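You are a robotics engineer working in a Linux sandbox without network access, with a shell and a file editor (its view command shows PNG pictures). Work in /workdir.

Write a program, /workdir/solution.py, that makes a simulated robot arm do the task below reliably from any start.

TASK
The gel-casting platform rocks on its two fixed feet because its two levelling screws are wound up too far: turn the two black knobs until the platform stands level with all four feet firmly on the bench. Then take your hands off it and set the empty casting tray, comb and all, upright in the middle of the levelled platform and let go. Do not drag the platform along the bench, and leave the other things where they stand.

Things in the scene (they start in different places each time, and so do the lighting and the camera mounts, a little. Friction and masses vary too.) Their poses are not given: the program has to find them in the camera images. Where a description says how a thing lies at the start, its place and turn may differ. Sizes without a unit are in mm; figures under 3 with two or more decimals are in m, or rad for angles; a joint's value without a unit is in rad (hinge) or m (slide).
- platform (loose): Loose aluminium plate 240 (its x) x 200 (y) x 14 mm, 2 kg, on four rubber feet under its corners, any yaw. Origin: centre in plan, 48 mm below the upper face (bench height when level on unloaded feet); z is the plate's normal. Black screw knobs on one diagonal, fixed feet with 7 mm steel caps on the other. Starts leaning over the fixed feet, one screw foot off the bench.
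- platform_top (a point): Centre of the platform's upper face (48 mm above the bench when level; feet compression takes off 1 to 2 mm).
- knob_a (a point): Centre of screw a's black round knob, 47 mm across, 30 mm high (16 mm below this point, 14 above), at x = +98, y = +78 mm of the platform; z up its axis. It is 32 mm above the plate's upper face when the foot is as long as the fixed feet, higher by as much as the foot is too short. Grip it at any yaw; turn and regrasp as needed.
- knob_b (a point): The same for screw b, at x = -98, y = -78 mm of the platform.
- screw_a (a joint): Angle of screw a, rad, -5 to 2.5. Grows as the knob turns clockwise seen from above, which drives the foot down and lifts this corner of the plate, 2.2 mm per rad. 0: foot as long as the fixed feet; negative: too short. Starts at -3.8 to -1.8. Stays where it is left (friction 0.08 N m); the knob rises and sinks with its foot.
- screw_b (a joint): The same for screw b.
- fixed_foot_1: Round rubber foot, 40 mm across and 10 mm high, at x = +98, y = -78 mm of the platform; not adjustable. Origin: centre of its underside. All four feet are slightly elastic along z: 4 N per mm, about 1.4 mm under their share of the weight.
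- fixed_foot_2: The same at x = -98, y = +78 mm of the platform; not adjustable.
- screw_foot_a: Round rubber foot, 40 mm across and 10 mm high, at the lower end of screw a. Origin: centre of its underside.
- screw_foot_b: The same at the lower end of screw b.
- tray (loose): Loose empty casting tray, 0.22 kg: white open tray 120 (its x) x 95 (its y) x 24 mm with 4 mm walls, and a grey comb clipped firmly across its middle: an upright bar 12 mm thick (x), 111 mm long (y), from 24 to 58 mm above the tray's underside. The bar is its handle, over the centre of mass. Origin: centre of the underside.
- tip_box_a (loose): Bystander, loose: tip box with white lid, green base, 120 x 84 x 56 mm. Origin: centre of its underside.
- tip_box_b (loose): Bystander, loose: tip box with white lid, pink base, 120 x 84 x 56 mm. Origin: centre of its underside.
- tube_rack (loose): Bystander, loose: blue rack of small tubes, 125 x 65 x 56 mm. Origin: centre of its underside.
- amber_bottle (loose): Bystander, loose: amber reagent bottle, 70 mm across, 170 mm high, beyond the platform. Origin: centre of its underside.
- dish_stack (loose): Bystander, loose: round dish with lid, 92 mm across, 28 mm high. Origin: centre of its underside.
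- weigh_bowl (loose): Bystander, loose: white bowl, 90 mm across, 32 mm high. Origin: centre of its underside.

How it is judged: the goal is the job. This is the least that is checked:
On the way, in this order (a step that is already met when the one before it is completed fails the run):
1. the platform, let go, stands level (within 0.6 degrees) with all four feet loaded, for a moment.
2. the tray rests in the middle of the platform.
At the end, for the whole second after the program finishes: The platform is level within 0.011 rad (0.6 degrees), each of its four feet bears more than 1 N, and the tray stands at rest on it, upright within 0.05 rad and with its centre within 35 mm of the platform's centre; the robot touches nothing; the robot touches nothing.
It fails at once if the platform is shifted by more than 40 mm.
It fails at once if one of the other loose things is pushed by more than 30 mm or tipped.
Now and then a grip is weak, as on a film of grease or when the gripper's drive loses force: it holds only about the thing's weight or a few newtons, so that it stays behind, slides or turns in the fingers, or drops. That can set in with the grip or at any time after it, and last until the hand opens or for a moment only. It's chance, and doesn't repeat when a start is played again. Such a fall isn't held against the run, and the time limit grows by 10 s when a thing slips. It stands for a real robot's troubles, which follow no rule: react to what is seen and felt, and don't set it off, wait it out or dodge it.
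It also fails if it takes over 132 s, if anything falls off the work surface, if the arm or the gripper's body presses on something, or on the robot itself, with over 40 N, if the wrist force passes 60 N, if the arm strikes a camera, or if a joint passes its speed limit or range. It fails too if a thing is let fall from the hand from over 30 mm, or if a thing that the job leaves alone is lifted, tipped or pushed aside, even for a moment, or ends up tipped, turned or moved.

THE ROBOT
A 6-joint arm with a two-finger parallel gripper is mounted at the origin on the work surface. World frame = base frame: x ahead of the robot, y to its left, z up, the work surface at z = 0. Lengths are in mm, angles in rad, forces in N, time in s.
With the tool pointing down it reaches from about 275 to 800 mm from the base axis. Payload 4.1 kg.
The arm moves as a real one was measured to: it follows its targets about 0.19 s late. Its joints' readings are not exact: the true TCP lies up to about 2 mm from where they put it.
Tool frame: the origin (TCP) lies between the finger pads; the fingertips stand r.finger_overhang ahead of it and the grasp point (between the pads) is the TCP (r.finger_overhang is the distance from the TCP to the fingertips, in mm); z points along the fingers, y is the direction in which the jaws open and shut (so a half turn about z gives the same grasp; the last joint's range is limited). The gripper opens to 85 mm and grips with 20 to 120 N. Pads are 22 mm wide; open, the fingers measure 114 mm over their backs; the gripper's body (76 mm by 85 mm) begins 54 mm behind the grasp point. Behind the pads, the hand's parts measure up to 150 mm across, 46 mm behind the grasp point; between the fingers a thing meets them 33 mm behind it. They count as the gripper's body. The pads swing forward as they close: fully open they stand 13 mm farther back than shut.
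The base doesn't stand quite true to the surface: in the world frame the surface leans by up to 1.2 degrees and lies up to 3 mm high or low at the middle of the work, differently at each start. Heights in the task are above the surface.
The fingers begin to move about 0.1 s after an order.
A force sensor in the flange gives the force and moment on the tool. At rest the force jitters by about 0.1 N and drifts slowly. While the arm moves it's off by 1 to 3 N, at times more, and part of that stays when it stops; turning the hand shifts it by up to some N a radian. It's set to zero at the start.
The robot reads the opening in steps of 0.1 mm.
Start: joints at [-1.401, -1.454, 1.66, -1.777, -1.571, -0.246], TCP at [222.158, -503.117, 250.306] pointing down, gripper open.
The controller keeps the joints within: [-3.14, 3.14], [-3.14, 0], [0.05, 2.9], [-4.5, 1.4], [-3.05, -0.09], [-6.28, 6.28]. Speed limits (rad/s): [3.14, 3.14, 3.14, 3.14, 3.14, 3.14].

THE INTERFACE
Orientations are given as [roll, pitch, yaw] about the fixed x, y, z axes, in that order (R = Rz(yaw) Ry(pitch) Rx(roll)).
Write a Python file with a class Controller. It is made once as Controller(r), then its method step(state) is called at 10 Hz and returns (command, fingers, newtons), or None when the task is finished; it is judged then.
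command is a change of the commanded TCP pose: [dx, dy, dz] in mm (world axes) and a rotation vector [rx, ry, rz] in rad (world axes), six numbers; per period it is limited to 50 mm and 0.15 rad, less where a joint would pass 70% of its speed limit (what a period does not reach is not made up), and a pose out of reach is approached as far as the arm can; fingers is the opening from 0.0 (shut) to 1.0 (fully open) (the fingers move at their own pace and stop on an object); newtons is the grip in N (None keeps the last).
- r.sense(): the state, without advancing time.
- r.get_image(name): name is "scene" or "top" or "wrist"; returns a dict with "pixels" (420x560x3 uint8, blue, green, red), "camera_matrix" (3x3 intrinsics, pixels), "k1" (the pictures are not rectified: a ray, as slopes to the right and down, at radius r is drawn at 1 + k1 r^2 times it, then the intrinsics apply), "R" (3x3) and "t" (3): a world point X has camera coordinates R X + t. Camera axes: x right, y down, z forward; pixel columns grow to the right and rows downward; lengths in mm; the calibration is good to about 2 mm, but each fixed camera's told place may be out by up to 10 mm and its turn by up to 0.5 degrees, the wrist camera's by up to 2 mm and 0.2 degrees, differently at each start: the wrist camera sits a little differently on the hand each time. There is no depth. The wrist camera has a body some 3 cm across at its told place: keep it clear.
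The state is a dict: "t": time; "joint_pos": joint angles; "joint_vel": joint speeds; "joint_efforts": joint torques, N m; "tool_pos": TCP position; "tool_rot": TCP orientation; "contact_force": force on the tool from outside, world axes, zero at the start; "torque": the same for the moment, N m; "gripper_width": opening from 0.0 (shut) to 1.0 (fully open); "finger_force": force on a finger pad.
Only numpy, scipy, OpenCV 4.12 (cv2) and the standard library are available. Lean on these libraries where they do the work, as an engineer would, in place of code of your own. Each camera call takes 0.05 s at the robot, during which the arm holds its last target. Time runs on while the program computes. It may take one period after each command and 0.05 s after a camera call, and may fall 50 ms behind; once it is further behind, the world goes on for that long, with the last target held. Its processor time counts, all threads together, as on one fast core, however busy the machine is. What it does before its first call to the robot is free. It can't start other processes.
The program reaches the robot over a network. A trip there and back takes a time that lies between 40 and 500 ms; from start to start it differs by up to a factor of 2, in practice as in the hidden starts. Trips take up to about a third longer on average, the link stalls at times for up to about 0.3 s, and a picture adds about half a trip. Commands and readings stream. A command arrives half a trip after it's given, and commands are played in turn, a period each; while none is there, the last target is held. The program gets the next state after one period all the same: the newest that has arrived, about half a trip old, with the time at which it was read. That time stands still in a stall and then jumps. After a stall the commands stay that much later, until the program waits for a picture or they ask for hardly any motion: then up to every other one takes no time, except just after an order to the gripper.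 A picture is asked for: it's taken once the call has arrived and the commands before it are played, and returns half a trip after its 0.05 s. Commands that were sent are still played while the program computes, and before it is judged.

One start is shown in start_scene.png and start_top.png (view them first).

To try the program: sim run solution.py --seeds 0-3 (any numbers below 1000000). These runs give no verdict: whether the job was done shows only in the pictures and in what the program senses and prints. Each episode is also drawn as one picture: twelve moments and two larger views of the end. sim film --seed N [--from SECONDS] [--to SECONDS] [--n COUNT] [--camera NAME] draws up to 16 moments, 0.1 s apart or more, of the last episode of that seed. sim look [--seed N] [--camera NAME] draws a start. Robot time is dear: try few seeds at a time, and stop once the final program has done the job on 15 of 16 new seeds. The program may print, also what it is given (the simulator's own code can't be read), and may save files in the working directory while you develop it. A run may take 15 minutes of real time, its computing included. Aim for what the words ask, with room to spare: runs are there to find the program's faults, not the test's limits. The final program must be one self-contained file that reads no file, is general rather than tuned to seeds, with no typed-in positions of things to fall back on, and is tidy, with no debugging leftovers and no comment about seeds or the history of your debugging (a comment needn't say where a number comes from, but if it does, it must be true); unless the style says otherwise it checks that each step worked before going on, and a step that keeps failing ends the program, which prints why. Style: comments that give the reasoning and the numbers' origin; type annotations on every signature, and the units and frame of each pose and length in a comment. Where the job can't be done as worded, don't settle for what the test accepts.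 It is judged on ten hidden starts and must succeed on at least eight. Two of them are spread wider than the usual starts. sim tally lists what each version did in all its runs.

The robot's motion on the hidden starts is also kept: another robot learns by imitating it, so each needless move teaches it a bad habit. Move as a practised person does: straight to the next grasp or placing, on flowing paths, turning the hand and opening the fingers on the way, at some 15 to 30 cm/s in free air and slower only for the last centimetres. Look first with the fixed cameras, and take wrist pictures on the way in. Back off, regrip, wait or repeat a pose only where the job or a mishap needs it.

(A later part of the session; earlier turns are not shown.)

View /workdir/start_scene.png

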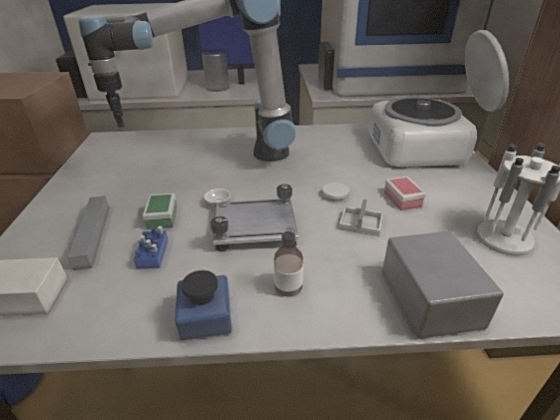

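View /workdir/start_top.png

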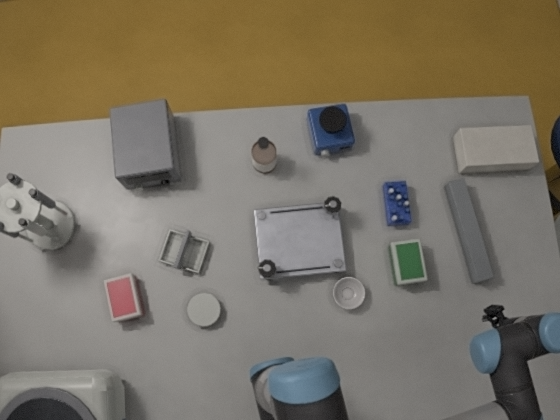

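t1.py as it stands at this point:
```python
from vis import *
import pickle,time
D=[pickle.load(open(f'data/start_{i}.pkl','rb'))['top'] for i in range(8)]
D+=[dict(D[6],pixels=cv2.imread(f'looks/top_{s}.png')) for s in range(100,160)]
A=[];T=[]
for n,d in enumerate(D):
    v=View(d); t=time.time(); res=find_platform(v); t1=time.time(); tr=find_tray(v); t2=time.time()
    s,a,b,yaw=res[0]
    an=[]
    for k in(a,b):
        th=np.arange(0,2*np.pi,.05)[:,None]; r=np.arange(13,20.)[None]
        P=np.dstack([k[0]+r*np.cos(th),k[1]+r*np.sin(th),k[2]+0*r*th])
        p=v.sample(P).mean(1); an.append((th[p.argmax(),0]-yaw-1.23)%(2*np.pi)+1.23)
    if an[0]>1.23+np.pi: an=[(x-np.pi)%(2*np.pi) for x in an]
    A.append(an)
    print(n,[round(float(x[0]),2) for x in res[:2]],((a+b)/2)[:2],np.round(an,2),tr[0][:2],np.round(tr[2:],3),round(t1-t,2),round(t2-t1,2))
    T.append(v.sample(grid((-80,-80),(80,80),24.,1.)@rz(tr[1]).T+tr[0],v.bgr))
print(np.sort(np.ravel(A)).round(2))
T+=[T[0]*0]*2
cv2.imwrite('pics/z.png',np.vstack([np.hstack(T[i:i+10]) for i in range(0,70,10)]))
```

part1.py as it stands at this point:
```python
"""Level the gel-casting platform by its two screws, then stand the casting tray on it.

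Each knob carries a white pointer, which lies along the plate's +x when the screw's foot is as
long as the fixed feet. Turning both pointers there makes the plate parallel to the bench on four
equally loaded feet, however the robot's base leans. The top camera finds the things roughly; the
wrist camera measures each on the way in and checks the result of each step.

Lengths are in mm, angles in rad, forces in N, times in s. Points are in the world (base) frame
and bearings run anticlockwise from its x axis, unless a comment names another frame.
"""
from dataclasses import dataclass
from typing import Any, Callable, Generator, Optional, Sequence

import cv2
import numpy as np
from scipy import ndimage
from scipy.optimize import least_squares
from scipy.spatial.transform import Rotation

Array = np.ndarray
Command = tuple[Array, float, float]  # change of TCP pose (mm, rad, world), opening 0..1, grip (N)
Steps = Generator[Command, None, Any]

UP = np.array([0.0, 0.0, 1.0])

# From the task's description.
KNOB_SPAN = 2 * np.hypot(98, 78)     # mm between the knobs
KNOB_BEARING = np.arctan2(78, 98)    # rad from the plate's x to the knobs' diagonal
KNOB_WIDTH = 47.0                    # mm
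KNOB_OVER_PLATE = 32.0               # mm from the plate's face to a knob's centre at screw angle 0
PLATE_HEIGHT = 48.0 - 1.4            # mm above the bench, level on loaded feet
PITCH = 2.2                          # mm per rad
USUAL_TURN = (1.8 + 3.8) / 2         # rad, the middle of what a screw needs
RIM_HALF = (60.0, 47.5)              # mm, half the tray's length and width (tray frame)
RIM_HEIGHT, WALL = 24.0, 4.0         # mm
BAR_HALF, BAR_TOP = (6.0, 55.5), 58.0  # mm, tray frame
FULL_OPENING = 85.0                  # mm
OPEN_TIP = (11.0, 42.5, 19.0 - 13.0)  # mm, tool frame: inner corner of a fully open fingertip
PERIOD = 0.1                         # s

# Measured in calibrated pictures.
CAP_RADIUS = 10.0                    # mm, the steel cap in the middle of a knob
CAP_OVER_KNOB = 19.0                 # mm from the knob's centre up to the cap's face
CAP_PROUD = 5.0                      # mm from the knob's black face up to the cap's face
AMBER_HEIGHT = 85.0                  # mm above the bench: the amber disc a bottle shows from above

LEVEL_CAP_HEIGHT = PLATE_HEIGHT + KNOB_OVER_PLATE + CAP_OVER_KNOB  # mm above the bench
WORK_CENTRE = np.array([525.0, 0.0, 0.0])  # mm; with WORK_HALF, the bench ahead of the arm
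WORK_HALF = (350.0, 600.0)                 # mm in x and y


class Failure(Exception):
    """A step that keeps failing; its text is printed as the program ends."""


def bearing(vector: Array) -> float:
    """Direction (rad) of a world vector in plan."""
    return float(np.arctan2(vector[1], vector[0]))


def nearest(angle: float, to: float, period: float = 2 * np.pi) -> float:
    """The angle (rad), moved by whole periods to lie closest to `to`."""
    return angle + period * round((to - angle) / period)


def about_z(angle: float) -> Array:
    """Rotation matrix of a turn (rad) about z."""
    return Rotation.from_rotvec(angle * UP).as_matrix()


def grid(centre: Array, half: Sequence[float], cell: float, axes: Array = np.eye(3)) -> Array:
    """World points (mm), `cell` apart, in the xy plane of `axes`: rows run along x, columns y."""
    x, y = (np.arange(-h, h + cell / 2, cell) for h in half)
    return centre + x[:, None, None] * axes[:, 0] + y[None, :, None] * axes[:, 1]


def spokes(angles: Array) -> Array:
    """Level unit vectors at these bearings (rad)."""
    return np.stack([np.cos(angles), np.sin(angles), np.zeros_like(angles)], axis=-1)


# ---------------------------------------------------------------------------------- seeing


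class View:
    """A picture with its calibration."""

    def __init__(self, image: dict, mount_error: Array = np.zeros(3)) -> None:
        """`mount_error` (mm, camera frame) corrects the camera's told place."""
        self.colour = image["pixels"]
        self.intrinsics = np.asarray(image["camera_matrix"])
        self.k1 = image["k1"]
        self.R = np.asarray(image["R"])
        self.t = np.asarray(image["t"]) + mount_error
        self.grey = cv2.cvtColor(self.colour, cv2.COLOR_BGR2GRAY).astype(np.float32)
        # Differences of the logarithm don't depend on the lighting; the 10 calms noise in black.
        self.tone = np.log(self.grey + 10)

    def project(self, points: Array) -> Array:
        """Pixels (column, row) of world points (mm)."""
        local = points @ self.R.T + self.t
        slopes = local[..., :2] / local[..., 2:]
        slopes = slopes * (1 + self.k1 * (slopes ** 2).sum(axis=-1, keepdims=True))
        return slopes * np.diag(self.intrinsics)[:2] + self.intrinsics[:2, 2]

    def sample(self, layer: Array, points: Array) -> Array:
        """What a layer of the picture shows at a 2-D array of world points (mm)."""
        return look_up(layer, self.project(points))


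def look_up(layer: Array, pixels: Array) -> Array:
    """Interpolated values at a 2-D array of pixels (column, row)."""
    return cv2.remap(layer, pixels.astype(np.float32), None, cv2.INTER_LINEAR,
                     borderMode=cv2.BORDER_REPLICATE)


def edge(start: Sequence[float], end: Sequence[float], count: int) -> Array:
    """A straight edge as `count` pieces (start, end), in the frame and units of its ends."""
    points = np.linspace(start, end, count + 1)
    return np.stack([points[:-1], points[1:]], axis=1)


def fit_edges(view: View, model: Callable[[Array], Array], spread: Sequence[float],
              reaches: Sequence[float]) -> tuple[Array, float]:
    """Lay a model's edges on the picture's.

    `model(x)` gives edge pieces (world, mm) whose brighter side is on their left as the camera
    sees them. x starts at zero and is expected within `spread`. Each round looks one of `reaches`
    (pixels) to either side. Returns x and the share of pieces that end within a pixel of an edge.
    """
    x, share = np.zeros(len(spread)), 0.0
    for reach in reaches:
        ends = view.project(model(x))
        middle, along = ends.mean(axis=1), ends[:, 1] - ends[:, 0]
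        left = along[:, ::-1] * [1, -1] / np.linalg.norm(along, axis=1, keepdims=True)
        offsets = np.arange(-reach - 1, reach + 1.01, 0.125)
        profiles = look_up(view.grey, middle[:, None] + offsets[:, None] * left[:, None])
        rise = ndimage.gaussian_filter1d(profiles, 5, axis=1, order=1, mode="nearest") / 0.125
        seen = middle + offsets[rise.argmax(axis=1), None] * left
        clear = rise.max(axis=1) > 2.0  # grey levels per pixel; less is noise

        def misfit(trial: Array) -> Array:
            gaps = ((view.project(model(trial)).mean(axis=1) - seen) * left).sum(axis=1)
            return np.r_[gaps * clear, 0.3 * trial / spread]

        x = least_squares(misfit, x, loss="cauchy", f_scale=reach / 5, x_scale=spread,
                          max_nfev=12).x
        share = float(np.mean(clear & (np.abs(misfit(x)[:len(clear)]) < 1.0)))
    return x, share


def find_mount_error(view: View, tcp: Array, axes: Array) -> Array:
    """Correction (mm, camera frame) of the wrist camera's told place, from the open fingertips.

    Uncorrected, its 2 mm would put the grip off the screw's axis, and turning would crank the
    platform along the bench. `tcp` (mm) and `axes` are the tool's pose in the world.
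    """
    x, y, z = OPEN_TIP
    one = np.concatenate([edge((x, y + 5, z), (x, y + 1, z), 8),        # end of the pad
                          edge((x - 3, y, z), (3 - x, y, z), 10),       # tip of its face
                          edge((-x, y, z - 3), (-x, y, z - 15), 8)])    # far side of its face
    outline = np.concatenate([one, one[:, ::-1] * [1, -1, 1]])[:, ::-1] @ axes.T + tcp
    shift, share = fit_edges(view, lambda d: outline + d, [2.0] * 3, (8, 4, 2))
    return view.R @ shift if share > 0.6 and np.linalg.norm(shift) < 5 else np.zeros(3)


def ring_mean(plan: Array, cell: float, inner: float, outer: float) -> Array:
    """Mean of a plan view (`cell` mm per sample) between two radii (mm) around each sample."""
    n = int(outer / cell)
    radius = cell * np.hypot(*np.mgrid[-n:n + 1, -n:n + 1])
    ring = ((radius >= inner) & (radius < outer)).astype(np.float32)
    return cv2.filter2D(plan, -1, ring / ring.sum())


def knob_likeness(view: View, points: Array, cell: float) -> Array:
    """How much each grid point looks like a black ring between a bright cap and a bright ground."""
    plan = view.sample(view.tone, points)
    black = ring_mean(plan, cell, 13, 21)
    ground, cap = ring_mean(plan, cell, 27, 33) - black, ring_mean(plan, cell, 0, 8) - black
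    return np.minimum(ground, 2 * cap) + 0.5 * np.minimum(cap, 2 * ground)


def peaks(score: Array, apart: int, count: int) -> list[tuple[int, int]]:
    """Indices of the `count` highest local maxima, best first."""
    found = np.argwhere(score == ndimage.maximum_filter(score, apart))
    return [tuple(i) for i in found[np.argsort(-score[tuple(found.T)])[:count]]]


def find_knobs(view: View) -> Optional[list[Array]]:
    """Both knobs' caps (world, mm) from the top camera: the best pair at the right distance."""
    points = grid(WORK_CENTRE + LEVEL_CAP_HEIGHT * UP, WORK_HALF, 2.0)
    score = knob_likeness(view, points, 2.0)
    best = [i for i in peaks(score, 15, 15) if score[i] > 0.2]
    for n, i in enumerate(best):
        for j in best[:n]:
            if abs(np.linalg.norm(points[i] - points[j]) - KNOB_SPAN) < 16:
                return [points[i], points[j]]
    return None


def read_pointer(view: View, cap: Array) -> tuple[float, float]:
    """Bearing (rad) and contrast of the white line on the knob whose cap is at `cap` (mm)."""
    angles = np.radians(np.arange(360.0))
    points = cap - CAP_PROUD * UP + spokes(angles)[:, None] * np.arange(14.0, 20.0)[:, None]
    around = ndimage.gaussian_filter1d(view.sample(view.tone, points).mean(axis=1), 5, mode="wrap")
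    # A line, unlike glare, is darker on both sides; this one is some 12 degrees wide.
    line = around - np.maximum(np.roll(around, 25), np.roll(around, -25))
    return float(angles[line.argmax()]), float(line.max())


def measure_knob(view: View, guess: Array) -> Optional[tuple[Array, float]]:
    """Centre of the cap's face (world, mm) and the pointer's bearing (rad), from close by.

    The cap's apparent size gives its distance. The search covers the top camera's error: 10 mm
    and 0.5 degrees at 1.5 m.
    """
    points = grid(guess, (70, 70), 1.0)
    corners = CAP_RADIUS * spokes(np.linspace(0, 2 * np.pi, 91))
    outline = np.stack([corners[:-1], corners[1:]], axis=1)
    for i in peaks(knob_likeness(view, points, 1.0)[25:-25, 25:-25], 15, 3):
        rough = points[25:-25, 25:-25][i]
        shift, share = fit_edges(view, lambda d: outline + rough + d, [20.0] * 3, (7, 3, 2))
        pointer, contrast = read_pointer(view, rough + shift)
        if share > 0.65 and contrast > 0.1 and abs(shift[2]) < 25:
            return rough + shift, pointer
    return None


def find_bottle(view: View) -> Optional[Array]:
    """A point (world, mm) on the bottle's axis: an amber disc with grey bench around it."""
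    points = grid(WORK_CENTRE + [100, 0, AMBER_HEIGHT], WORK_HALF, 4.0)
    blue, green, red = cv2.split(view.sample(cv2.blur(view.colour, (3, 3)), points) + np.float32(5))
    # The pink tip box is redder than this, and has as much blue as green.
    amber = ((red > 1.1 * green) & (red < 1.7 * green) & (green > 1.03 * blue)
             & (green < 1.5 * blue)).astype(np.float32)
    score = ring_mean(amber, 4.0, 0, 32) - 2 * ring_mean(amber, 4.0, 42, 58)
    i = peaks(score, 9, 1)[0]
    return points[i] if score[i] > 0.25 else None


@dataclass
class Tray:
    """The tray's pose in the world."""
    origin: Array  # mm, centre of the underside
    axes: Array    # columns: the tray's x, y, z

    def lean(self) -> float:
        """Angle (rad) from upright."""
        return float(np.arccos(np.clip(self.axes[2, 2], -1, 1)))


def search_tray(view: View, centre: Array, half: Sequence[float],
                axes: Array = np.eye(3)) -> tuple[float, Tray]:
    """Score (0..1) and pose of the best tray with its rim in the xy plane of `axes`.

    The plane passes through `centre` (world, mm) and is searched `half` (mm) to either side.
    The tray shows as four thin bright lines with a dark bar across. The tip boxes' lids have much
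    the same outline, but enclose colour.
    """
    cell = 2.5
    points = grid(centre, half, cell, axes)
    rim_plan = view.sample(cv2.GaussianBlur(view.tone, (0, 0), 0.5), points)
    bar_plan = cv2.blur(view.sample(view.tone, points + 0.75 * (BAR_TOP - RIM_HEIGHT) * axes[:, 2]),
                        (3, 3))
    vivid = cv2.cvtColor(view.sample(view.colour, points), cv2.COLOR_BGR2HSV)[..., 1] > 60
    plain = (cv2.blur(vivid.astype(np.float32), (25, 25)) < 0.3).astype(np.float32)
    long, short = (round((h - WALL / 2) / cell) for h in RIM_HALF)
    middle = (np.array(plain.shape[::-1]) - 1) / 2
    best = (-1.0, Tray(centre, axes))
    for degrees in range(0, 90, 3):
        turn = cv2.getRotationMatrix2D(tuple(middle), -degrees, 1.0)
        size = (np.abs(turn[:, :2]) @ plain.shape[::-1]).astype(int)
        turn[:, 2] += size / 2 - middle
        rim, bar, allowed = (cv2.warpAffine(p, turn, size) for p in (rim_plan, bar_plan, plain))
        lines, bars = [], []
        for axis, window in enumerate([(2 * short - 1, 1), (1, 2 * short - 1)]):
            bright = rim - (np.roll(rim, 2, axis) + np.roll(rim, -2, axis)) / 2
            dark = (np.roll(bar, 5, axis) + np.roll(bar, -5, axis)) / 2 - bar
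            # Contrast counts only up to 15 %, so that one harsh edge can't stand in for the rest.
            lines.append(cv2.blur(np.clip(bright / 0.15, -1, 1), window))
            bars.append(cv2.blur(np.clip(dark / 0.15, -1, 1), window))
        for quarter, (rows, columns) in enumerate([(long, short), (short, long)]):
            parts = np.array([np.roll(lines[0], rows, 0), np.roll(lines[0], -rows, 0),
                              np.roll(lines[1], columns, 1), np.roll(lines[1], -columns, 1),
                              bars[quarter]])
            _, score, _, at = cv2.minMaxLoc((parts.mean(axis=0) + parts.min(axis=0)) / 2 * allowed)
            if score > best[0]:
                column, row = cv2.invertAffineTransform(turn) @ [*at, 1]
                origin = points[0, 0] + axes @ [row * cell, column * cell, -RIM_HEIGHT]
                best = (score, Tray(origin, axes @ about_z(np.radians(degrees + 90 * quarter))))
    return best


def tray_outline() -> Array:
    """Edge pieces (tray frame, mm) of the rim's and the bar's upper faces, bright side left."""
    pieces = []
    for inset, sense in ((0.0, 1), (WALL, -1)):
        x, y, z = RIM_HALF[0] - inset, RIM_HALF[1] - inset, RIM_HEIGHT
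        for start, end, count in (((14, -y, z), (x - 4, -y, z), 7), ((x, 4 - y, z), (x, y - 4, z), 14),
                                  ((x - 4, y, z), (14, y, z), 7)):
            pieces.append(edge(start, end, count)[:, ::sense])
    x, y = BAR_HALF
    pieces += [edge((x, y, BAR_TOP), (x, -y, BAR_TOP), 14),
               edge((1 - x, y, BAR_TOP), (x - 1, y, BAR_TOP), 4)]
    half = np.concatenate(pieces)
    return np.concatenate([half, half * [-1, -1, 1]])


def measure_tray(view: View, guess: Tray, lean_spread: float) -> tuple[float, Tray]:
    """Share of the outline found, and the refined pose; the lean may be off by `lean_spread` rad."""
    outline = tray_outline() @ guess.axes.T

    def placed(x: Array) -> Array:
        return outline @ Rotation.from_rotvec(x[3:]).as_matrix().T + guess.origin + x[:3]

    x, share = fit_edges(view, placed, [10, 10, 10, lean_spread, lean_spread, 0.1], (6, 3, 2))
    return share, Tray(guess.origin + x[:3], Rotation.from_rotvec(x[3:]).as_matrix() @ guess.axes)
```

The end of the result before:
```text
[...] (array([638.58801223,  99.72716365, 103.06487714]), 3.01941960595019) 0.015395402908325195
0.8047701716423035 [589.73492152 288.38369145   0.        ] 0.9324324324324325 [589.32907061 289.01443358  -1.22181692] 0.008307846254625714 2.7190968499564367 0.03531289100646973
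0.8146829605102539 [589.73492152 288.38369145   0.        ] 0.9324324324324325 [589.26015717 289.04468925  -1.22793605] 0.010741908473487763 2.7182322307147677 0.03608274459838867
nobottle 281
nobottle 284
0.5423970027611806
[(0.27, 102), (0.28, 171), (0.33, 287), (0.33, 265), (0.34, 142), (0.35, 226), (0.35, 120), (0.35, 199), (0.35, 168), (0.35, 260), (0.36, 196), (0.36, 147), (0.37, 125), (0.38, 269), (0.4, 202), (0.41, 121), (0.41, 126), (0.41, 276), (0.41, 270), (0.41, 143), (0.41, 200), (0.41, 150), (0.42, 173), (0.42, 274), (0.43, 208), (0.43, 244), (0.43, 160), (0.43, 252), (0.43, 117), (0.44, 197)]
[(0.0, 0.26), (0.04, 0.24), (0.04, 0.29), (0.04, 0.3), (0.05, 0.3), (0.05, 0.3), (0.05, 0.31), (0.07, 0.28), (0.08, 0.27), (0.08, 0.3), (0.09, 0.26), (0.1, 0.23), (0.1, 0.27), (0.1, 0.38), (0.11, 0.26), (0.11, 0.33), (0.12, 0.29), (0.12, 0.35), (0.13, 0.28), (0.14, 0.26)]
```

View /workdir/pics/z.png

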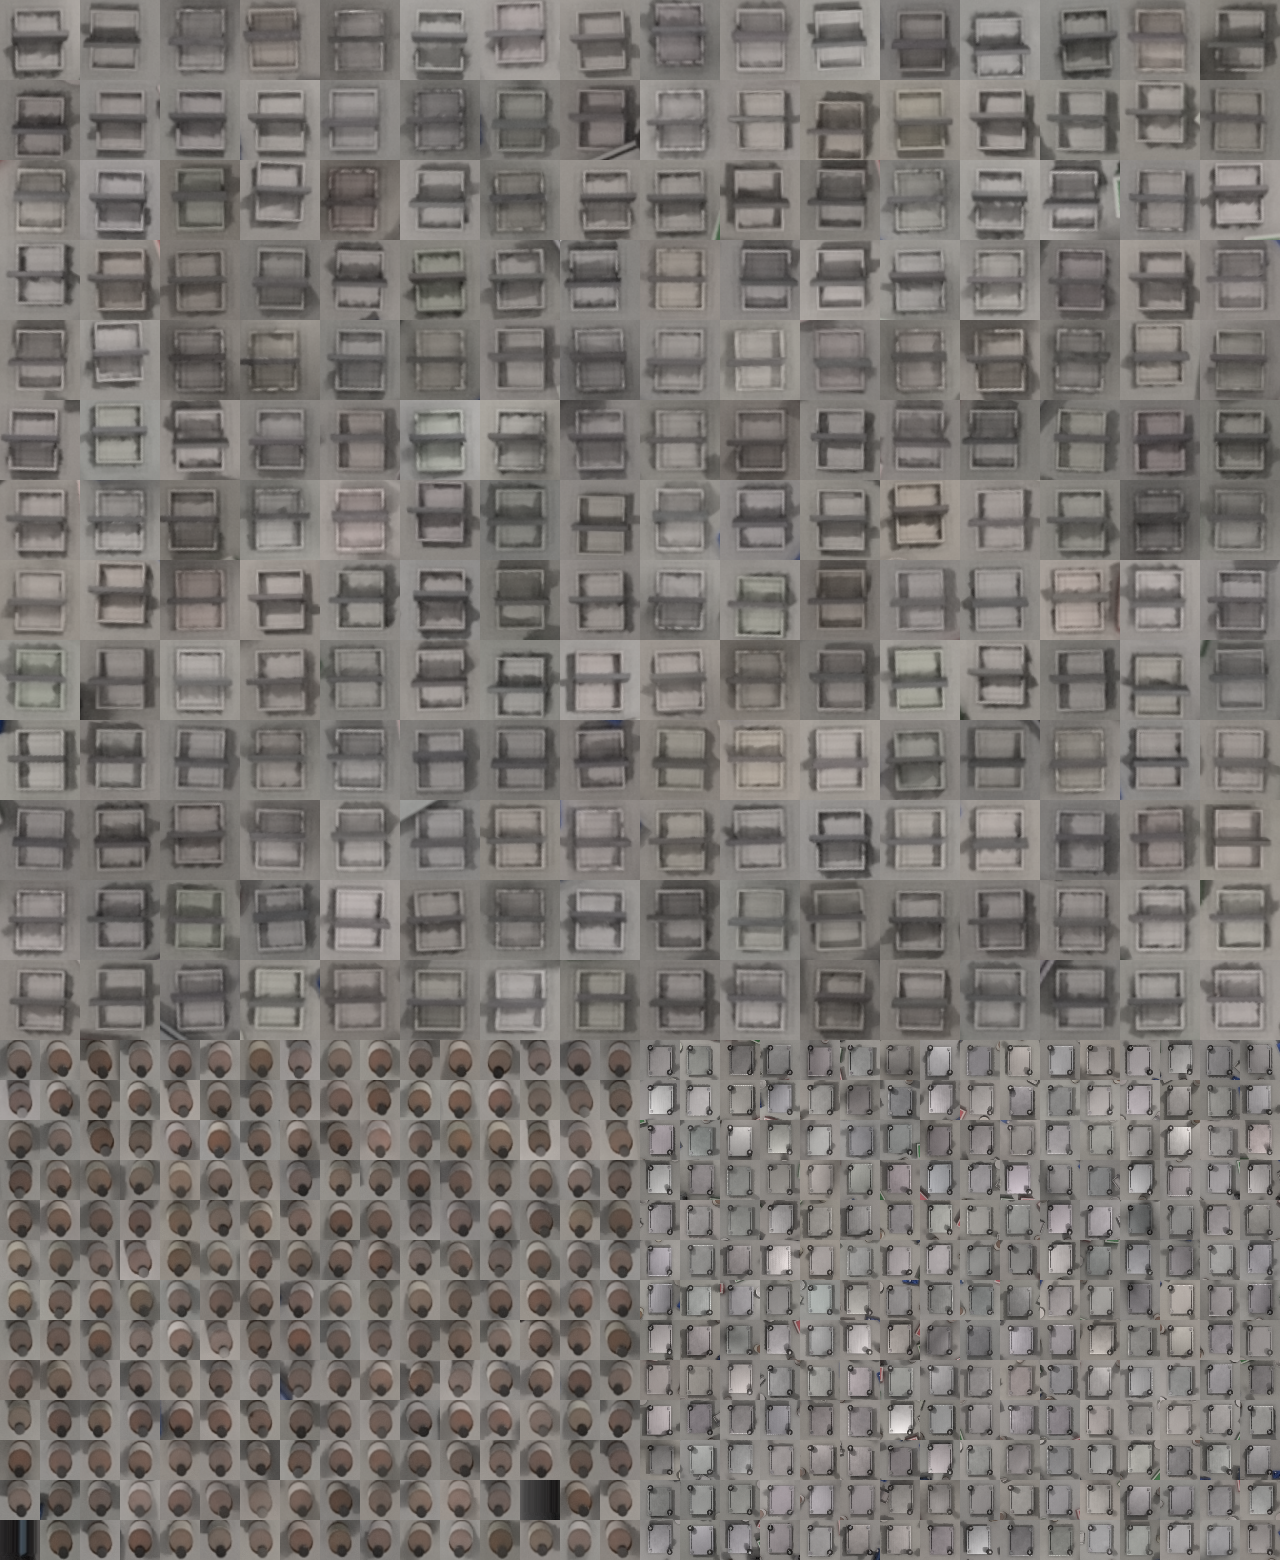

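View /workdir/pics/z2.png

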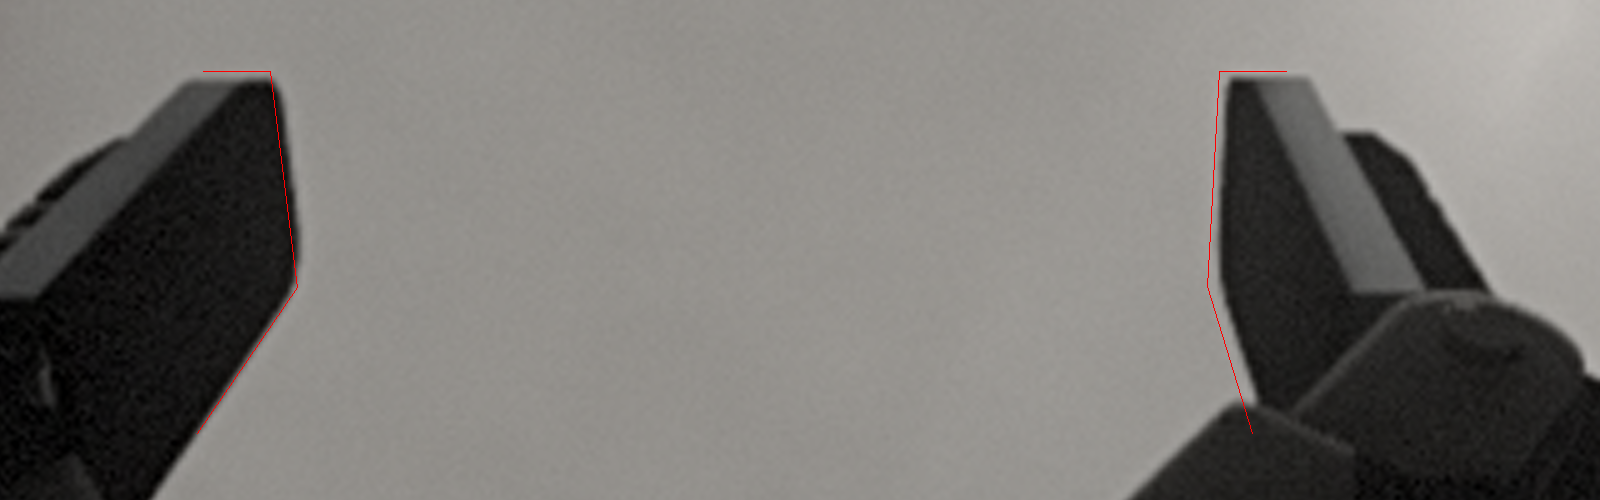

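```bash
cd /workdir; sed -i 's/(-x, y, z - 15), 8)/(-x, y, z - 13), 8)/; s/^CAP_PROUD = 5.0 .*/CAP_OVER_POINTER = 3.5               # mm from the pointer up to the cap'"'"'s face/; s/CAP_PROUD/CAP_OVER_POINTER/' part1.py; cat > t5.py <<'E'
from part1 import *
import pickle,glob,part1
A=[pickle.load(open(f'data/start_{i}.pkl','rb')) for i in range(8)]
import os
W=[d['wrist'] for d in A]+[dict(A[0]['wrist'],pixels=cv2.imread(f)) for f in glob.glob('looks/wrist_*')]
fe=fit_edges; Q=[]
def spy(*a):
    r=fe(*a); Q.append(r[1]); return r
part1.fit_edges=spy
st=A[0]['st'];R=Rotation.from_euler('xyz',st['tool_rot']).as_matrix()
def me(im): return find_mount_error(View(im),st['tool_pos'],R)
for tip in[(10.5,42.5,6),(10.3,42.5,6),(10.5,42.5,5),(10.5,42.7,5),(10.5,43,6),(10.5,42.5,4)]:
    part1.OPEN_TIP=tip; Q.clear()
    M=np.array([R.T@w['R'].T@me(w) for w in W]); print(tip,M.mean(0).round(2),M.std(0).round(2),M.min(0).round(2),M.max(0).round(2),np.mean(Q),min(Q))
    for f in sorted(glob.glob('data/p1_*')):
        I,log,a,b,tr=pickle.load(open(f,'rb')); m=me(I[1][1])
        K=[measure_knob(View(I[i][1],m),a) for i in (3,4,5,6)]
        print('    ',((K[0][0]+K[1][0]-K[2][0]-K[3][0])/4).round(2),K[1][1]-K[2][1])
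E
for s in $(seq 100 139); do p=$(sim look --seed $s --camera wrist | awk '{print $2}'); mv $p looks/wrist_$s.png; done; python3 t5.py
```

```text
(10.5, 42.5, 6) [-0.48  0.68 -1.48] [0.94 0.85 0.83] [-2.35 -1.73 -3.2 ] [1.42 2.51 0.34] 0.8229166666666666 0.6923076923076923
     [ 0.71  0.3  -0.58] 0.0
     [-0.25  0.36 -0.32] 0.0
(10.3, 42.5, 6) [-0.24  0.68 -1.5 ] [0.94 0.85 0.83] [-2.15 -1.71 -3.22] [1.65 2.51 0.27] 0.9126602564102564 0.8461538461538461
     [ 0.48  0.28 -0.57] 0.0
     [-0.47  0.35 -0.34] 0.0
(10.5, 42.5, 5) [-0.48  0.68 -0.48] [0.94 0.85 0.82] [-2.37 -1.72 -2.14] [1.41 2.52 1.32] 0.8237179487179486 0.6923076923076923
     [ 0.72  0.31 -0.58] 0.0
     [-0.23  0.36 -0.34] 0.0
(10.5, 42.7, 5) [-0.76  0.61  0.11] [0.95 0.85 0.83] [-2.65 -1.81 -1.58] [1.15 2.46 1.92] 0.8369391025641025 0.7692307692307693
     [ 0.99  0.26 -0.58] 0.0
     [ 0.05  0.32 -0.32] 0.0
(10.5, 43, 6) [-1.18  0.5   0.01] [0.95 0.86 0.84] [-3.09 -1.94 -1.69] [0.72 2.35 1.83] 0.859775641025641 0.8076923076923077
     [ 1.43  0.19 -0.58] 0.0
     [ 0.49  0.25 -0.32] 0.0
(10.5, 42.5, 4) [-0.47  0.68  0.52] [0.94 0.85 0.82] [-2.36 -1.72 -1.17] [1.42 2.51 2.31] 0.8237179487179486 0.6923076923076923
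     [ 0.71  0.31 -0.59] 0.0
     [-0.24  0.37 -0.34] 0.0
```

```bash
cd /workdir; python3 - <<'E'
s=open('part1.py').read()
import re
s=re.sub(r'OPEN_TIP = .*\n','',s,1)
s=s.replace("AMBER_HEIGHT = 85","OPEN_TIP = (10.2, 42.5, 4.5)         # mm, tool frame: inner corner of a fully open fingertip\nAMBER_HEIGHT = 85",1)
open('part1.py','w').write(s)
E
cat > part2.py <<'E'


def locate_tray(view: View, near: Array, fallen: bool) -> Optional[Tray]:
    """The tray in a wrist picture, its underside expected around `near` (world, mm).

    One that has fallen may be on the bench, on the platform, or leaning from one to the other.
    """
    planes = [(near[2], np.zeros(3))]  # height of the underside (mm), lean (rotation vector, rad)
    if fallen:
        planes += [(height, np.zeros(3)) for height in (0.0, PLATE_HEIGHT, PLATE_HEIGHT / 2)]
        planes += [(height, lean * axis) for lean, height in ((0.45, 28), (0.25, 18), (0.7, 38))
                   for axis in spokes(np.radians(np.arange(0, 360, 30)))]
    best, found = 0.6, None
    for height, lean in planes:
        axes = Rotation.from_rotvec(lean).as_matrix()
        centre = np.r_[near[:2], height] + RIM_HEIGHT * axes[:, 2]
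        _, rough = search_tray(view, centre, (160, 160) if fallen else (115, 115), axes)
        share, tray = measure_tray(view, rough, 0.2 if fallen else 0.02)
        if share > best:
            best, found = share, tray
        if best > 0.8:
            break
    return found


# ---------------------------------------------------------------------------------- moving
# A pose is six numbers in the world frame: the TCP's x, y, z (mm), the hand's lean from pointing
# down (rotation vector about x and y, rad) and its yaw (rad, not wrapped, so that it tells how far
# the last joint is wound). A path is a row of pose changes, one for each period.

FREE_SPEED = 280.0     # mm/s
NEAR_SPEED = 160.0     # mm/s on the way down to a grasp
TURN_RATE = 1.35       # rad/s; a period allows 0.15 rad
WRIST_RATE = 1.8       # rad/s; a joint is allowed 70 % of 3.14
WRIST_RANGE = 6.1      # rad; the last joint stops at 6.28


def pose(tcp: Array, yaw: float, lean: Sequence[float] = (0.0, 0.0)) -> Array:
    """A pose from its parts (mm, rad)."""
    return np.r_[tcp, lean, yaw]


def orientation(of: Array) -> Rotation:
    """The tool's orientation in a pose."""
    return Rotation.from_rotvec([of[3], of[4], 0]) * Rotation.from_euler("xyz", [np.pi, 0, of[5]])


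def yaw_limits(tcp: Array) -> tuple[float, float]:
    """Least and greatest yaw (rad) that the last joint allows at `tcp` (world, mm).

    Pointing down, yaw = first joint - last joint. The hand is 133 mm to the side of the arm's
    plane (from the start pose).
    """
    first_joint = bearing(tcp) - np.arcsin(133 / np.hypot(*tcp[:2]))
    return first_joint - WRIST_RANGE, first_joint + WRIST_RANGE


def equivalent_yaw(yaw: float, now: float, least: float, greatest: float) -> float:
    """Of the yaws (rad) that give the same grasp, the one within limits that is nearest `now`."""
    options = nearest(yaw, now, np.pi) + np.pi * np.arange(-2, 3)
    return min((y for y in options if least <= y <= greatest), key=lambda y: abs(y - now))


def stroke(change: Array, speed: float, seconds: float = PERIOD) -> Array:
    """A straight path for a change of pose, at up to `speed` (mm/s), easing in and out."""
    seconds = max(seconds, np.linalg.norm(change[:3]) / speed, np.linalg.norm(change[3:]) / TURN_RATE)
    pace = np.convolve(np.ones(int(np.ceil(seconds / PERIOD))), [1, 2, 2, 1])
    return np.outer(pace / pace.sum(), change)


def blend(first: Array, second: Array, start: int) -> Array:
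    """Two paths as one, the second setting in `start` periods into the first."""
    path = np.zeros((max(len(first), start + len(second)), 6))
    path[:len(first)] = first
    path[start:start + len(second)] += second
    return path


def closest_pass(start: Array, path: Array, point: Array) -> float:
    """How near (mm, in plan) a path from pose `start` takes the TCP to a world point (mm)."""
    return float(np.linalg.norm((start + path.cumsum(axis=0))[:, :2] - point[:2], axis=1).min())


def crossing(start: Array, goal: Array, bottle: Optional[Array]) -> Array:
    """A path between two poses, bowed just enough to pass the bottle (world, mm), if there is one."""
    winding = (goal[5] - bearing(goal)) - (start[5] - bearing(start))
    straight = stroke(goal - start, FREE_SPEED, max(PERIOD, abs(winding) / WRIST_RATE))
    if bottle is None:
        return straight
    # 130 mm: the bottle's radius, half the tray's diagonal or the hand's width, and camera error.
    room = min(130.0, *(np.linalg.norm(end[:2] - bottle[:2]) - 1 for end in (start, goal)))
    aside = spokes(np.array(bearing(goal - start) + np.pi / 2))
    aside *= np.sign(aside @ (start[:3] - bottle))
    arch = np.diff(np.sin(np.linspace(0, np.pi, len(straight) + 1)) ** 2)
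    for bow in range(0, 100, 10):  # mm
        path = straight + bow * np.outer(arch, pose(aside, 0.0))
        if closest_pass(start, path, bottle) >= room:
            break
    return path


# ---------------------------------------------------------------------------------- the job

KNOB_OPENING = 72.0    # mm, leaves 12 mm on each side of a knob
BAR_OPENING = 45.0     # mm
LOOK_OPENING = 85.0    # mm; fully open, the fingers hide none of the tray
KNOB_GRIP = 30.0       # N; the screw's 0.08 N m needs under 2 N of friction on each pad
TRAY_GRIP = 25.0       # N; ten times the tray's weight, yet gentle if it's set down too far
KNOB_LOOK = 60.0       # mm from the cap up to the TCP for the picture on the way in
KNOB_HOLD = 15.0       # mm from the cap down to the TCP: the pads cover the knob's side
TRAY_LOOK = 125.0      # mm from the tray's underside up to the TCP for a picture
TRAY_HOLD = 45.0       # mm from the tray's underside up to the TCP: fingertips above the walls
TURN_TOLERANCE = 0.15  # rad, 0.33 mm of foot; the 0.6 degrees allowed are 2.7 mm between the screws
BOTTLE_ROOM = 120.0    # mm between axes that the hand (radius 75) needs to turn past the bottle (35)
SHORT_TURN = 1.95      # rad: a turn this long keeps the jaws 34 degrees away from the bottle
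TRIES = 5


class Controller:
    """Runs the job as a generator that yields one command each period."""

    def __init__(self, r: Any) -> None:
        cv2.setNumThreads(1)  # all threads' time is counted, so more only add overhead
        self.robot = r
        self.state: dict = {}
        self.target = np.zeros(6)              # the pose commanded so far
        self.opening = FULL_OPENING            # mm, as ordered
        self.grip = KNOB_GRIP                  # N, as ordered
        self.mount_error = np.zeros(3)         # mm, wrist camera frame
        self.bottle: Optional[Array] = None    # world, mm
        self.caps: list[Array] = []            # world, mm, in the order they are turned
        self.plate_yaw = 0.0                   # rad, bearing of the plate's +x
        self.steps = self.job()

    def step(self, state: dict) -> Optional[Command]:
        self.state = state
        try:
            return next(self.steps, None)
        except Failure as reason:
            print(f"Stopped: {reason}")
            return None

    def job(self) -> Steps:
        tray, turns = self.survey()
        # Both screws go clockwise, so wind the wrist back on the way there, just as far as the two
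        # turns need; 0.4 rad covers the top camera's rough reading of the pointers.
        yaw = max(self.target[5], yaw_limits(self.caps[1])[0] + sum(turns) + 0.4)
        yield from self.level_screw(0, yaw)
        yield from self.level_screw(1, max(self.target[5], yaw_limits(self.caps[1])[0] + turns[1]))
        yield from self.move_tray(tray)

    def survey(self) -> tuple[Tray, list[float]]:
        """Find the things before moving. Returns the tray, and roughly each screw's turn (rad)."""
        tcp, angles = self.state["tool_pos"], self.state["tool_rot"]
        self.target = pose(tcp, angles[2])
        self.mount_error = find_mount_error(self.look(), tcp,
                                            Rotation.from_euler("xyz", angles).as_matrix())
        for _ in range(TRIES):
            top = View(self.robot.get_image("top"))
            caps = find_knobs(top)
            score, tray = search_tray(top, WORK_CENTRE + RIM_HEIGHT * UP, WORK_HALF)
            if caps and score > 0.2:
                break
        else:
            raise Failure(f"the top camera doesn't show the {'tray' if caps else 'two knobs'}")
        self.bottle = find_bottle(top)
        # The shortest way from here over both knobs to the tray.
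        self.caps = sorted(caps, key=lambda c: np.linalg.norm(c - tcp) - np.linalg.norm(c - tray.origin))
        pointers = [read_pointer(top, cap)[0] for cap in self.caps]
        self.align_plate(bearing(spokes(np.array(pointers)).sum(axis=0)) - USUAL_TURN)
        return tray, [min(nearest(p - self.plate_yaw, USUAL_TURN), 3.8) for p in pointers]

    def align_plate(self, roughly: float) -> None:
        """Take the plate's yaw from the knobs, which leave half a turn open: `roughly` (rad) decides."""
        self.plate_yaw = nearest(bearing(self.caps[0] - self.caps[1]) - KNOB_BEARING, roughly, np.pi)

    # ------------------------------------------------------------------ the hand

    def look(self) -> View:
        return View(self.robot.get_image("wrist"), self.mount_error)

    def width(self) -> float:
        """The measured opening (mm)."""
        return self.state["gripper_width"] * FULL_OPENING

    def command(self, change: Array = np.zeros(6)) -> Command:
        """The command for one period's change of pose."""
        turn = orientation(self.target + change) * orientation(self.target).inv()
        self.target = self.target + change
        return np.r_[change[:3], turn.as_rotvec()], self.opening / FULL_OPENING, self.grip

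    def follow(self, path: Array, stop: Callable[[], bool] = lambda: False) -> Steps:
        """Play a path. Returns whether it got to the end without `stop` coming true."""
        for change in path:
            if stop():
                return False
            yield self.command(change)
        return True

    def wait_for(self, done: Callable[[], bool], seconds: float = 3.0) -> Steps:
        """Hold still until `done`, or for longer than the slowest link takes. Returns `done`."""
        yield from self.follow(np.zeros((round(seconds / PERIOD), 6)), done)
        return done()

    def arrived(self) -> bool:
        return bool(np.linalg.norm(self.state["tool_pos"] - self.target[:3]) < 0.5)

    def hop(self, goal: Array, clear: float, over: float = 0.0) -> Array:
        """One flowing path to a pose: up, across from height `clear` on, by way of height `over`.

        Both heights are the TCP's (world, mm).
        """
        if self.target[2] >= clear:
            return crossing(self.target, goal, self.bottle)
        top = max(goal[2], clear + 1, over)
        up = stroke(pose((top - self.target[2]) * UP, 0.0), FREE_SPEED)
        down = stroke(pose((goal[2] - top) * UP, 0.0), NEAR_SPEED)
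        across = crossing(self.target + up.sum(axis=0), goal - down.sum(axis=0), self.bottle)
        path = blend(up, across, int(np.searchsorted(self.target[2] + up[:, 2].cumsum(), clear)))
        return blend(path, down, len(path) - 2) if top > goal[2] else path

    def reach(self, goal: Array) -> Steps:
        """Go in to a grasp pose, lining up on the first part of the way. False if it met something."""
        change = goal - self.target
        forward = orientation(goal).apply(UP)
        inward = pose(forward * (forward @ change[:3]), 0.0)
        line_up = stroke(change - inward, NEAR_SPEED)
        free = self.state["contact_force"]
        return (yield from self.follow(
            blend(line_up, stroke(inward, NEAR_SPEED), len(line_up) - 4),
            lambda: np.linalg.norm(self.state["contact_force"] - free) > 15))

    def holds(self, size: float) -> bool:
        """Whether the fingers press on something `size` mm thick."""
        return abs(self.width() - size) < 5 and self.state["finger_force"] > 0.5

    def close_on(self, size: float, newtons: float) -> Steps:
        """Shut the fingers. Returns whether they stopped on something `size` mm thick."""
        self.opening, self.grip = 0.0, newtons
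        yield from self.wait_for(lambda: self.holds(size) or self.width() < size - 5)
        return self.holds(size)

    def await_release(self, size: float) -> Steps:
        """Wait until the opening fingers are off a thing `size` mm thick."""
        if not (yield from self.wait_for(lambda: self.width() > size + 6)):
            raise Failure("the fingers don't open")

    # ------------------------------------------------------------------ the screws

    def level_screw(self, which: int, yaw: float) -> Steps:
        """Bring one knob's pointer onto the plate's +x, coming in with the hand at `yaw` (rad)."""
        turn = nearest((yield from self.approach_knob(which, yaw)) - self.plate_yaw, USUAL_TURN)
        needed = turn
        for _ in range(TRIES + 1):  # one more, as beside the bottle a turn takes two grips
            cap = self.caps[which]
            yaw, part = self.plan_turn(cap, turn)
            if not (yield from self.reach(pose(cap - KNOB_HOLD * UP, yaw))):
                turn = nearest((yield from self.approach_knob(which, yaw)) - self.plate_yaw, turn)
                continue
            free = self.state["contact_force"]
            if (yield from self.close_on(KNOB_WIDTH, KNOB_GRIP)):
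                yield from self.turn_knob(part, self.sinking(which, turn) * part / turn, free)
            # The fingers open while the picture is on its way. What the pointer shows counts, not
            # what the hand did: the knob may have slipped.
            self.opening = KNOB_OPENING
            yield self.command()
            seen = measure_knob(self.look(), self.target[:3] + KNOB_HOLD * UP)
            yield from self.await_release(KNOB_WIDTH)
            if seen:
                self.caps[which], pointer = seen
            else:
                pointer = yield from self.approach_knob(which, self.target[5])
            turn = nearest(pointer - self.plate_yaw, turn - part / 2)
            if abs(turn) < TURN_TOLERANCE:
                print(f"Screw {which + 1} turned from {-needed:.2f} to {-turn:.2f} rad.")
                return
        raise Failure(f"screw {which + 1} is still {turn:.2f} rad from level")

    def approach_knob(self, which: int, yaw: float) -> Steps:
        """Go above a knob, at `yaw` (rad), and measure it. Returns its pointer's bearing (rad)."""
        self.opening = KNOB_OPENING
        guess = self.caps[which]
        # If glare or a finger hides the cap, look from a little aside (mm, in the hand's yaw).
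        for aside in ((0, 0, 0), (-30, 0, 15), (-20, 35, 15), (-20, -35, 15)):
            goal = pose(guess + KNOB_LOOK * UP + about_z(yaw) @ aside, yaw)
            yield from self.follow(self.hop(goal, LEVEL_CAP_HEIGHT + 25))
            seen = measure_knob(self.look(), guess)
            if seen:
                break
        else:
            raise Failure(f"the wrist camera doesn't show knob {which + 1}")
        self.caps[which], pointer = seen
        if not self.sighted:
            # The top camera's error is much the same at the other knob. And as a screw starts
            # within 1 rad of the usual turn, its untouched pointer tells +x from -x.
            self.caps[1] = self.caps[1] + (self.caps[0] - guess) * [1, 1, 0]
            self.plate_yaw, self.sighted = pointer - USUAL_TURN, True
        self.align_plate(self.plate_yaw)
        return pointer

    def plan_turn(self, cap: Array, turn: float) -> tuple[float, float]:
        """Yaw to grip the knob at `cap` (world, mm), and how much of `turn` that grip does (rad)."""
        least, greatest = yaw_limits(cap)
        cramped = self.bottle is not None and np.linalg.norm((self.bottle - cap)[:2]) < BOTTLE_ROOM
        part = turn / np.ceil(abs(turn) / SHORT_TURN) if cramped else turn
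        least, greatest = least + max(part, 0), greatest + min(part, 0)
        if cramped:  # halfway through, the hand's narrow side faces the bottle
            return equivalent_yaw(bearing(self.bottle - cap) + part / 2, self.target[5],
                                  least, greatest), part
        return float(np.clip(self.target[5], least, greatest)), part

    def sinking(self, which: int, turn: float) -> float:
        """How far (mm) a knob will sink over `turn` (rad): only until its foot is on the bench."""
        rest = LEVEL_CAP_HEIGHT if which == 0 else self.caps[0][2]
        return float(np.clip(self.caps[which][2] - rest, 0, PITCH * max(turn, 0)))

    def turn_knob(self, turn: float, sink: float, free: Array) -> Steps:
        """Turn the held knob clockwise (rad) while sinking (mm), giving way to what it does.

        `free` (N, world) is the force reading before the grip. Up to 3 N more is the sensor's
        error. The gains (mm per N and period) are low, as the force is up to a second old.
        """
        for change in stroke(pose(-sink * UP, -turn), NEAR_SPEED):
            force = self.state["contact_force"] - free
            give = np.clip((force - np.clip(force, -3, 3)) * [0.01, 0.01, 0.03], -0.4, 0.4)
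            yield self.command(change + pose(give, 0.0))

    # ------------------------------------------------------------------ the tray

    def plate_centre(self) -> Array:
        """Centre of the levelled plate's upper face (world, mm)."""
        return (self.caps[0] + self.caps[1]) / 2 - (CAP_OVER_KNOB + KNOB_OVER_PLATE) * UP

    def grasp_pose(self, tray: Tray) -> Array:
        """The pose that holds the middle of the tray's bar."""
        lean = Rotation.align_vectors(tray.axes[:, 2], UP)[0]
        tcp = tray.origin + TRAY_HOLD * tray.axes[:, 2]
        yaw = equivalent_yaw(bearing(lean.inv().apply(tray.axes[:, 1])), self.target[5],
                             *yaw_limits(tcp))
        return pose(tcp, yaw, lean.as_rotvec()[:2] if tray.lean() > 0.08 else (0.0, 0.0))

    def move_tray(self, rough: Tray) -> Steps:
        """Bring the tray to the middle of the plate, fetching it again if it slips."""
        tray = yield from self.approach_tray(rough.origin, self.grasp_pose(rough)[5], fallen=False)
        for _ in range(TRIES):
            last_known, fallen = yield from self.carry_tray(tray)
            tray = yield from self.approach_tray(last_known, self.target[5], fallen)
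            off = tray.origin - self.plate_centre()
            # On the plate and clear of the knobs it can only stand flat; 0.08 rad is what a
            # picture can tell of that.
            if np.hypot(*off[:2]) < 15 and abs(off[2]) < 8 and tray.lean() < 0.08:
                print(f"The tray stands {np.hypot(*off[:2]):.1f} mm from the platform's centre.")
                return
            print("The tray isn't in place; taking it again.")
        raise Failure("the tray can't be brought to the middle of the platform")

    def approach_tray(self, near: Array, yaw: float, fallen: bool) -> Steps:
        """Go above the tray, expected `near` (world, mm), at `yaw` (rad). Returns it as measured."""
        self.opening = LOOK_OPENING
        # Further looks are from higher up and aside (mm, in the hand's yaw).
        for aside in ((0, 0, 0), (-50, 0, 60), (-40, 60, 80), (-40, -60, 80)):
            goal = pose(near + TRAY_LOOK * UP + about_z(yaw) @ aside, yaw)
            far = np.linalg.norm((goal - self.target)[:2]) > 30
            yield from self.follow(self.hop(goal, LEVEL_CAP_HEIGHT + 25, far * (LEVEL_CAP_HEIGHT + 40)))
            tray = locate_tray(self.look(), near, fallen or any(aside))
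            if tray:
                return tray
        raise Failure("the wrist camera doesn't show the tray with its handle up")

    def carry_tray(self, tray: Tray) -> Steps:
        """Pick the tray up and set it down on the plate.

        Returns where its underside was left (world, mm) and whether it got there by mishap.
        """
        thickness = 2 * BAR_HALF[0]
        self.opening = BAR_OPENING
        if not ((yield from self.reach(self.grasp_pose(tray)))
                and (yield from self.close_on(thickness, TRAY_GRIP))):
            return tray.origin, True
        centre = self.plate_centre()
        # Carried low, a tray that slips lands upright: 30 mm over the plate is 20 over the boxes.
        # It goes higher only for a knob within 110 mm, half its diagonal plus the knob's radius.
        above = pose(centre + (TRAY_HOLD + 30) * UP, self.target[5])
        way = crossing(self.target, above, self.bottle)
        over = max([above[2]] + [cap[2] + TRAY_HOLD + 15 for cap in self.caps
                                 if closest_pass(self.target, way, cap) < 110])
        yield from self.follow(self.hop(above, over - 15, over), lambda: self.width() < thickness - 5)
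        hang = self.hang() if self.holds(thickness) else None
        if hang is None:
            return np.r_[self.state["tool_pos"][:2], PLATE_HEIGHT], True
        yield from self.set_down(centre + hang)
        self.opening = LOOK_OPENING
        yield from self.await_release(thickness)
        return centre, False

    def hang(self) -> Optional[Array]:
        self.look()
        return TRAY_HOLD * UP

    def set_down(self, tcp: Array) -> Steps:
        """Lower the tray until the plate bears it, which is expected with the TCP at `tcp` (mm)."""
        free = self.state["contact_force"][2]

        def borne() -> bool:
            return self.state["contact_force"][2] - free > 3.0

        yield from self.follow(stroke(pose(tcp - self.target[:3], 0.0), 60.0), borne)
        for _ in range(10):
            yield from self.wait_for(lambda: self.arrived() or borne())
            if borne():
                return
            yield self.command(pose(-1.2 * UP, 0.0))
E
cat > wrap.py <<'E'

import pickle, time
_C=Controller
class _R:
    def __init__(s,r,c): s.r=r; s.c=c
    def get_image(s,n):
        im=s.r.get_image(n); s.c.ims.append((n,im,s.c.state['t'],s.c.target.copy())); return im
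class Controller(_C):
    def __init__(s,r):
        s.sighted=False; s.ims=[]; s.log=[]; super().__init__(_R(r,s)); s.name='data/run_%d.pkl'%(time.time_ns()%10**9); print(s.name); s.f=open(s.name,'wb')
    def step(s,st):
        c=super().step(st)
        pickle.dump((st,s.target.copy(),s.opening,s.ims,[k.copy() for k in s.caps],s.mount_error,s.plate_yaw,s.bottle),s.f); s.f.flush(); s.ims=[]
        return c
E
cat > run.sh <<'E'
#!/bin/bash
cat part1.py part2.py > solution.py; cat solution.py wrap.py $2 > dev.py
sim run dev.py --seeds $1 | tee last.txt | grep -v -e 'data/run' -e 'printed:'
awk '/^seed [0-9]+:/{s=$2+0} /data\/run_/{system("mv "$1" data/seed_"s".pkl")}' last.txt
E
cat > lg.py <<'E'
import pickle,sys,numpy as np
np.set_printoptions(precision=1,suppress=True,linewidth=200,floatmode='fixed')
def load(s):
    f=open(f'data/seed_{s}.pkl','rb');L=[]
    while 1:
        try:L.append(pickle.load(f))
        except EOFError:return L
if __name__=='__main__':
    a,b=(map(float,sys.argv[2:4]) if len(sys.argv)>2 else (0,999))
    for st,tg,op,ims,caps,*_ in load(sys.argv[1]):
        if a<=st['t']<=b: print('%.2f'%st['t'],tg[:3],'%.2f z%.1f'%(tg[5],st['tool_pos'][2]),st['contact_force'],'o%d w%.1f f%.1f'%(op,st['gripper_width']*85,st['finger_force']),*(['PIC',*caps] if ims else []))
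E
chmod +x run.sh; ./run.sh 0; python3 lg.py 0
```

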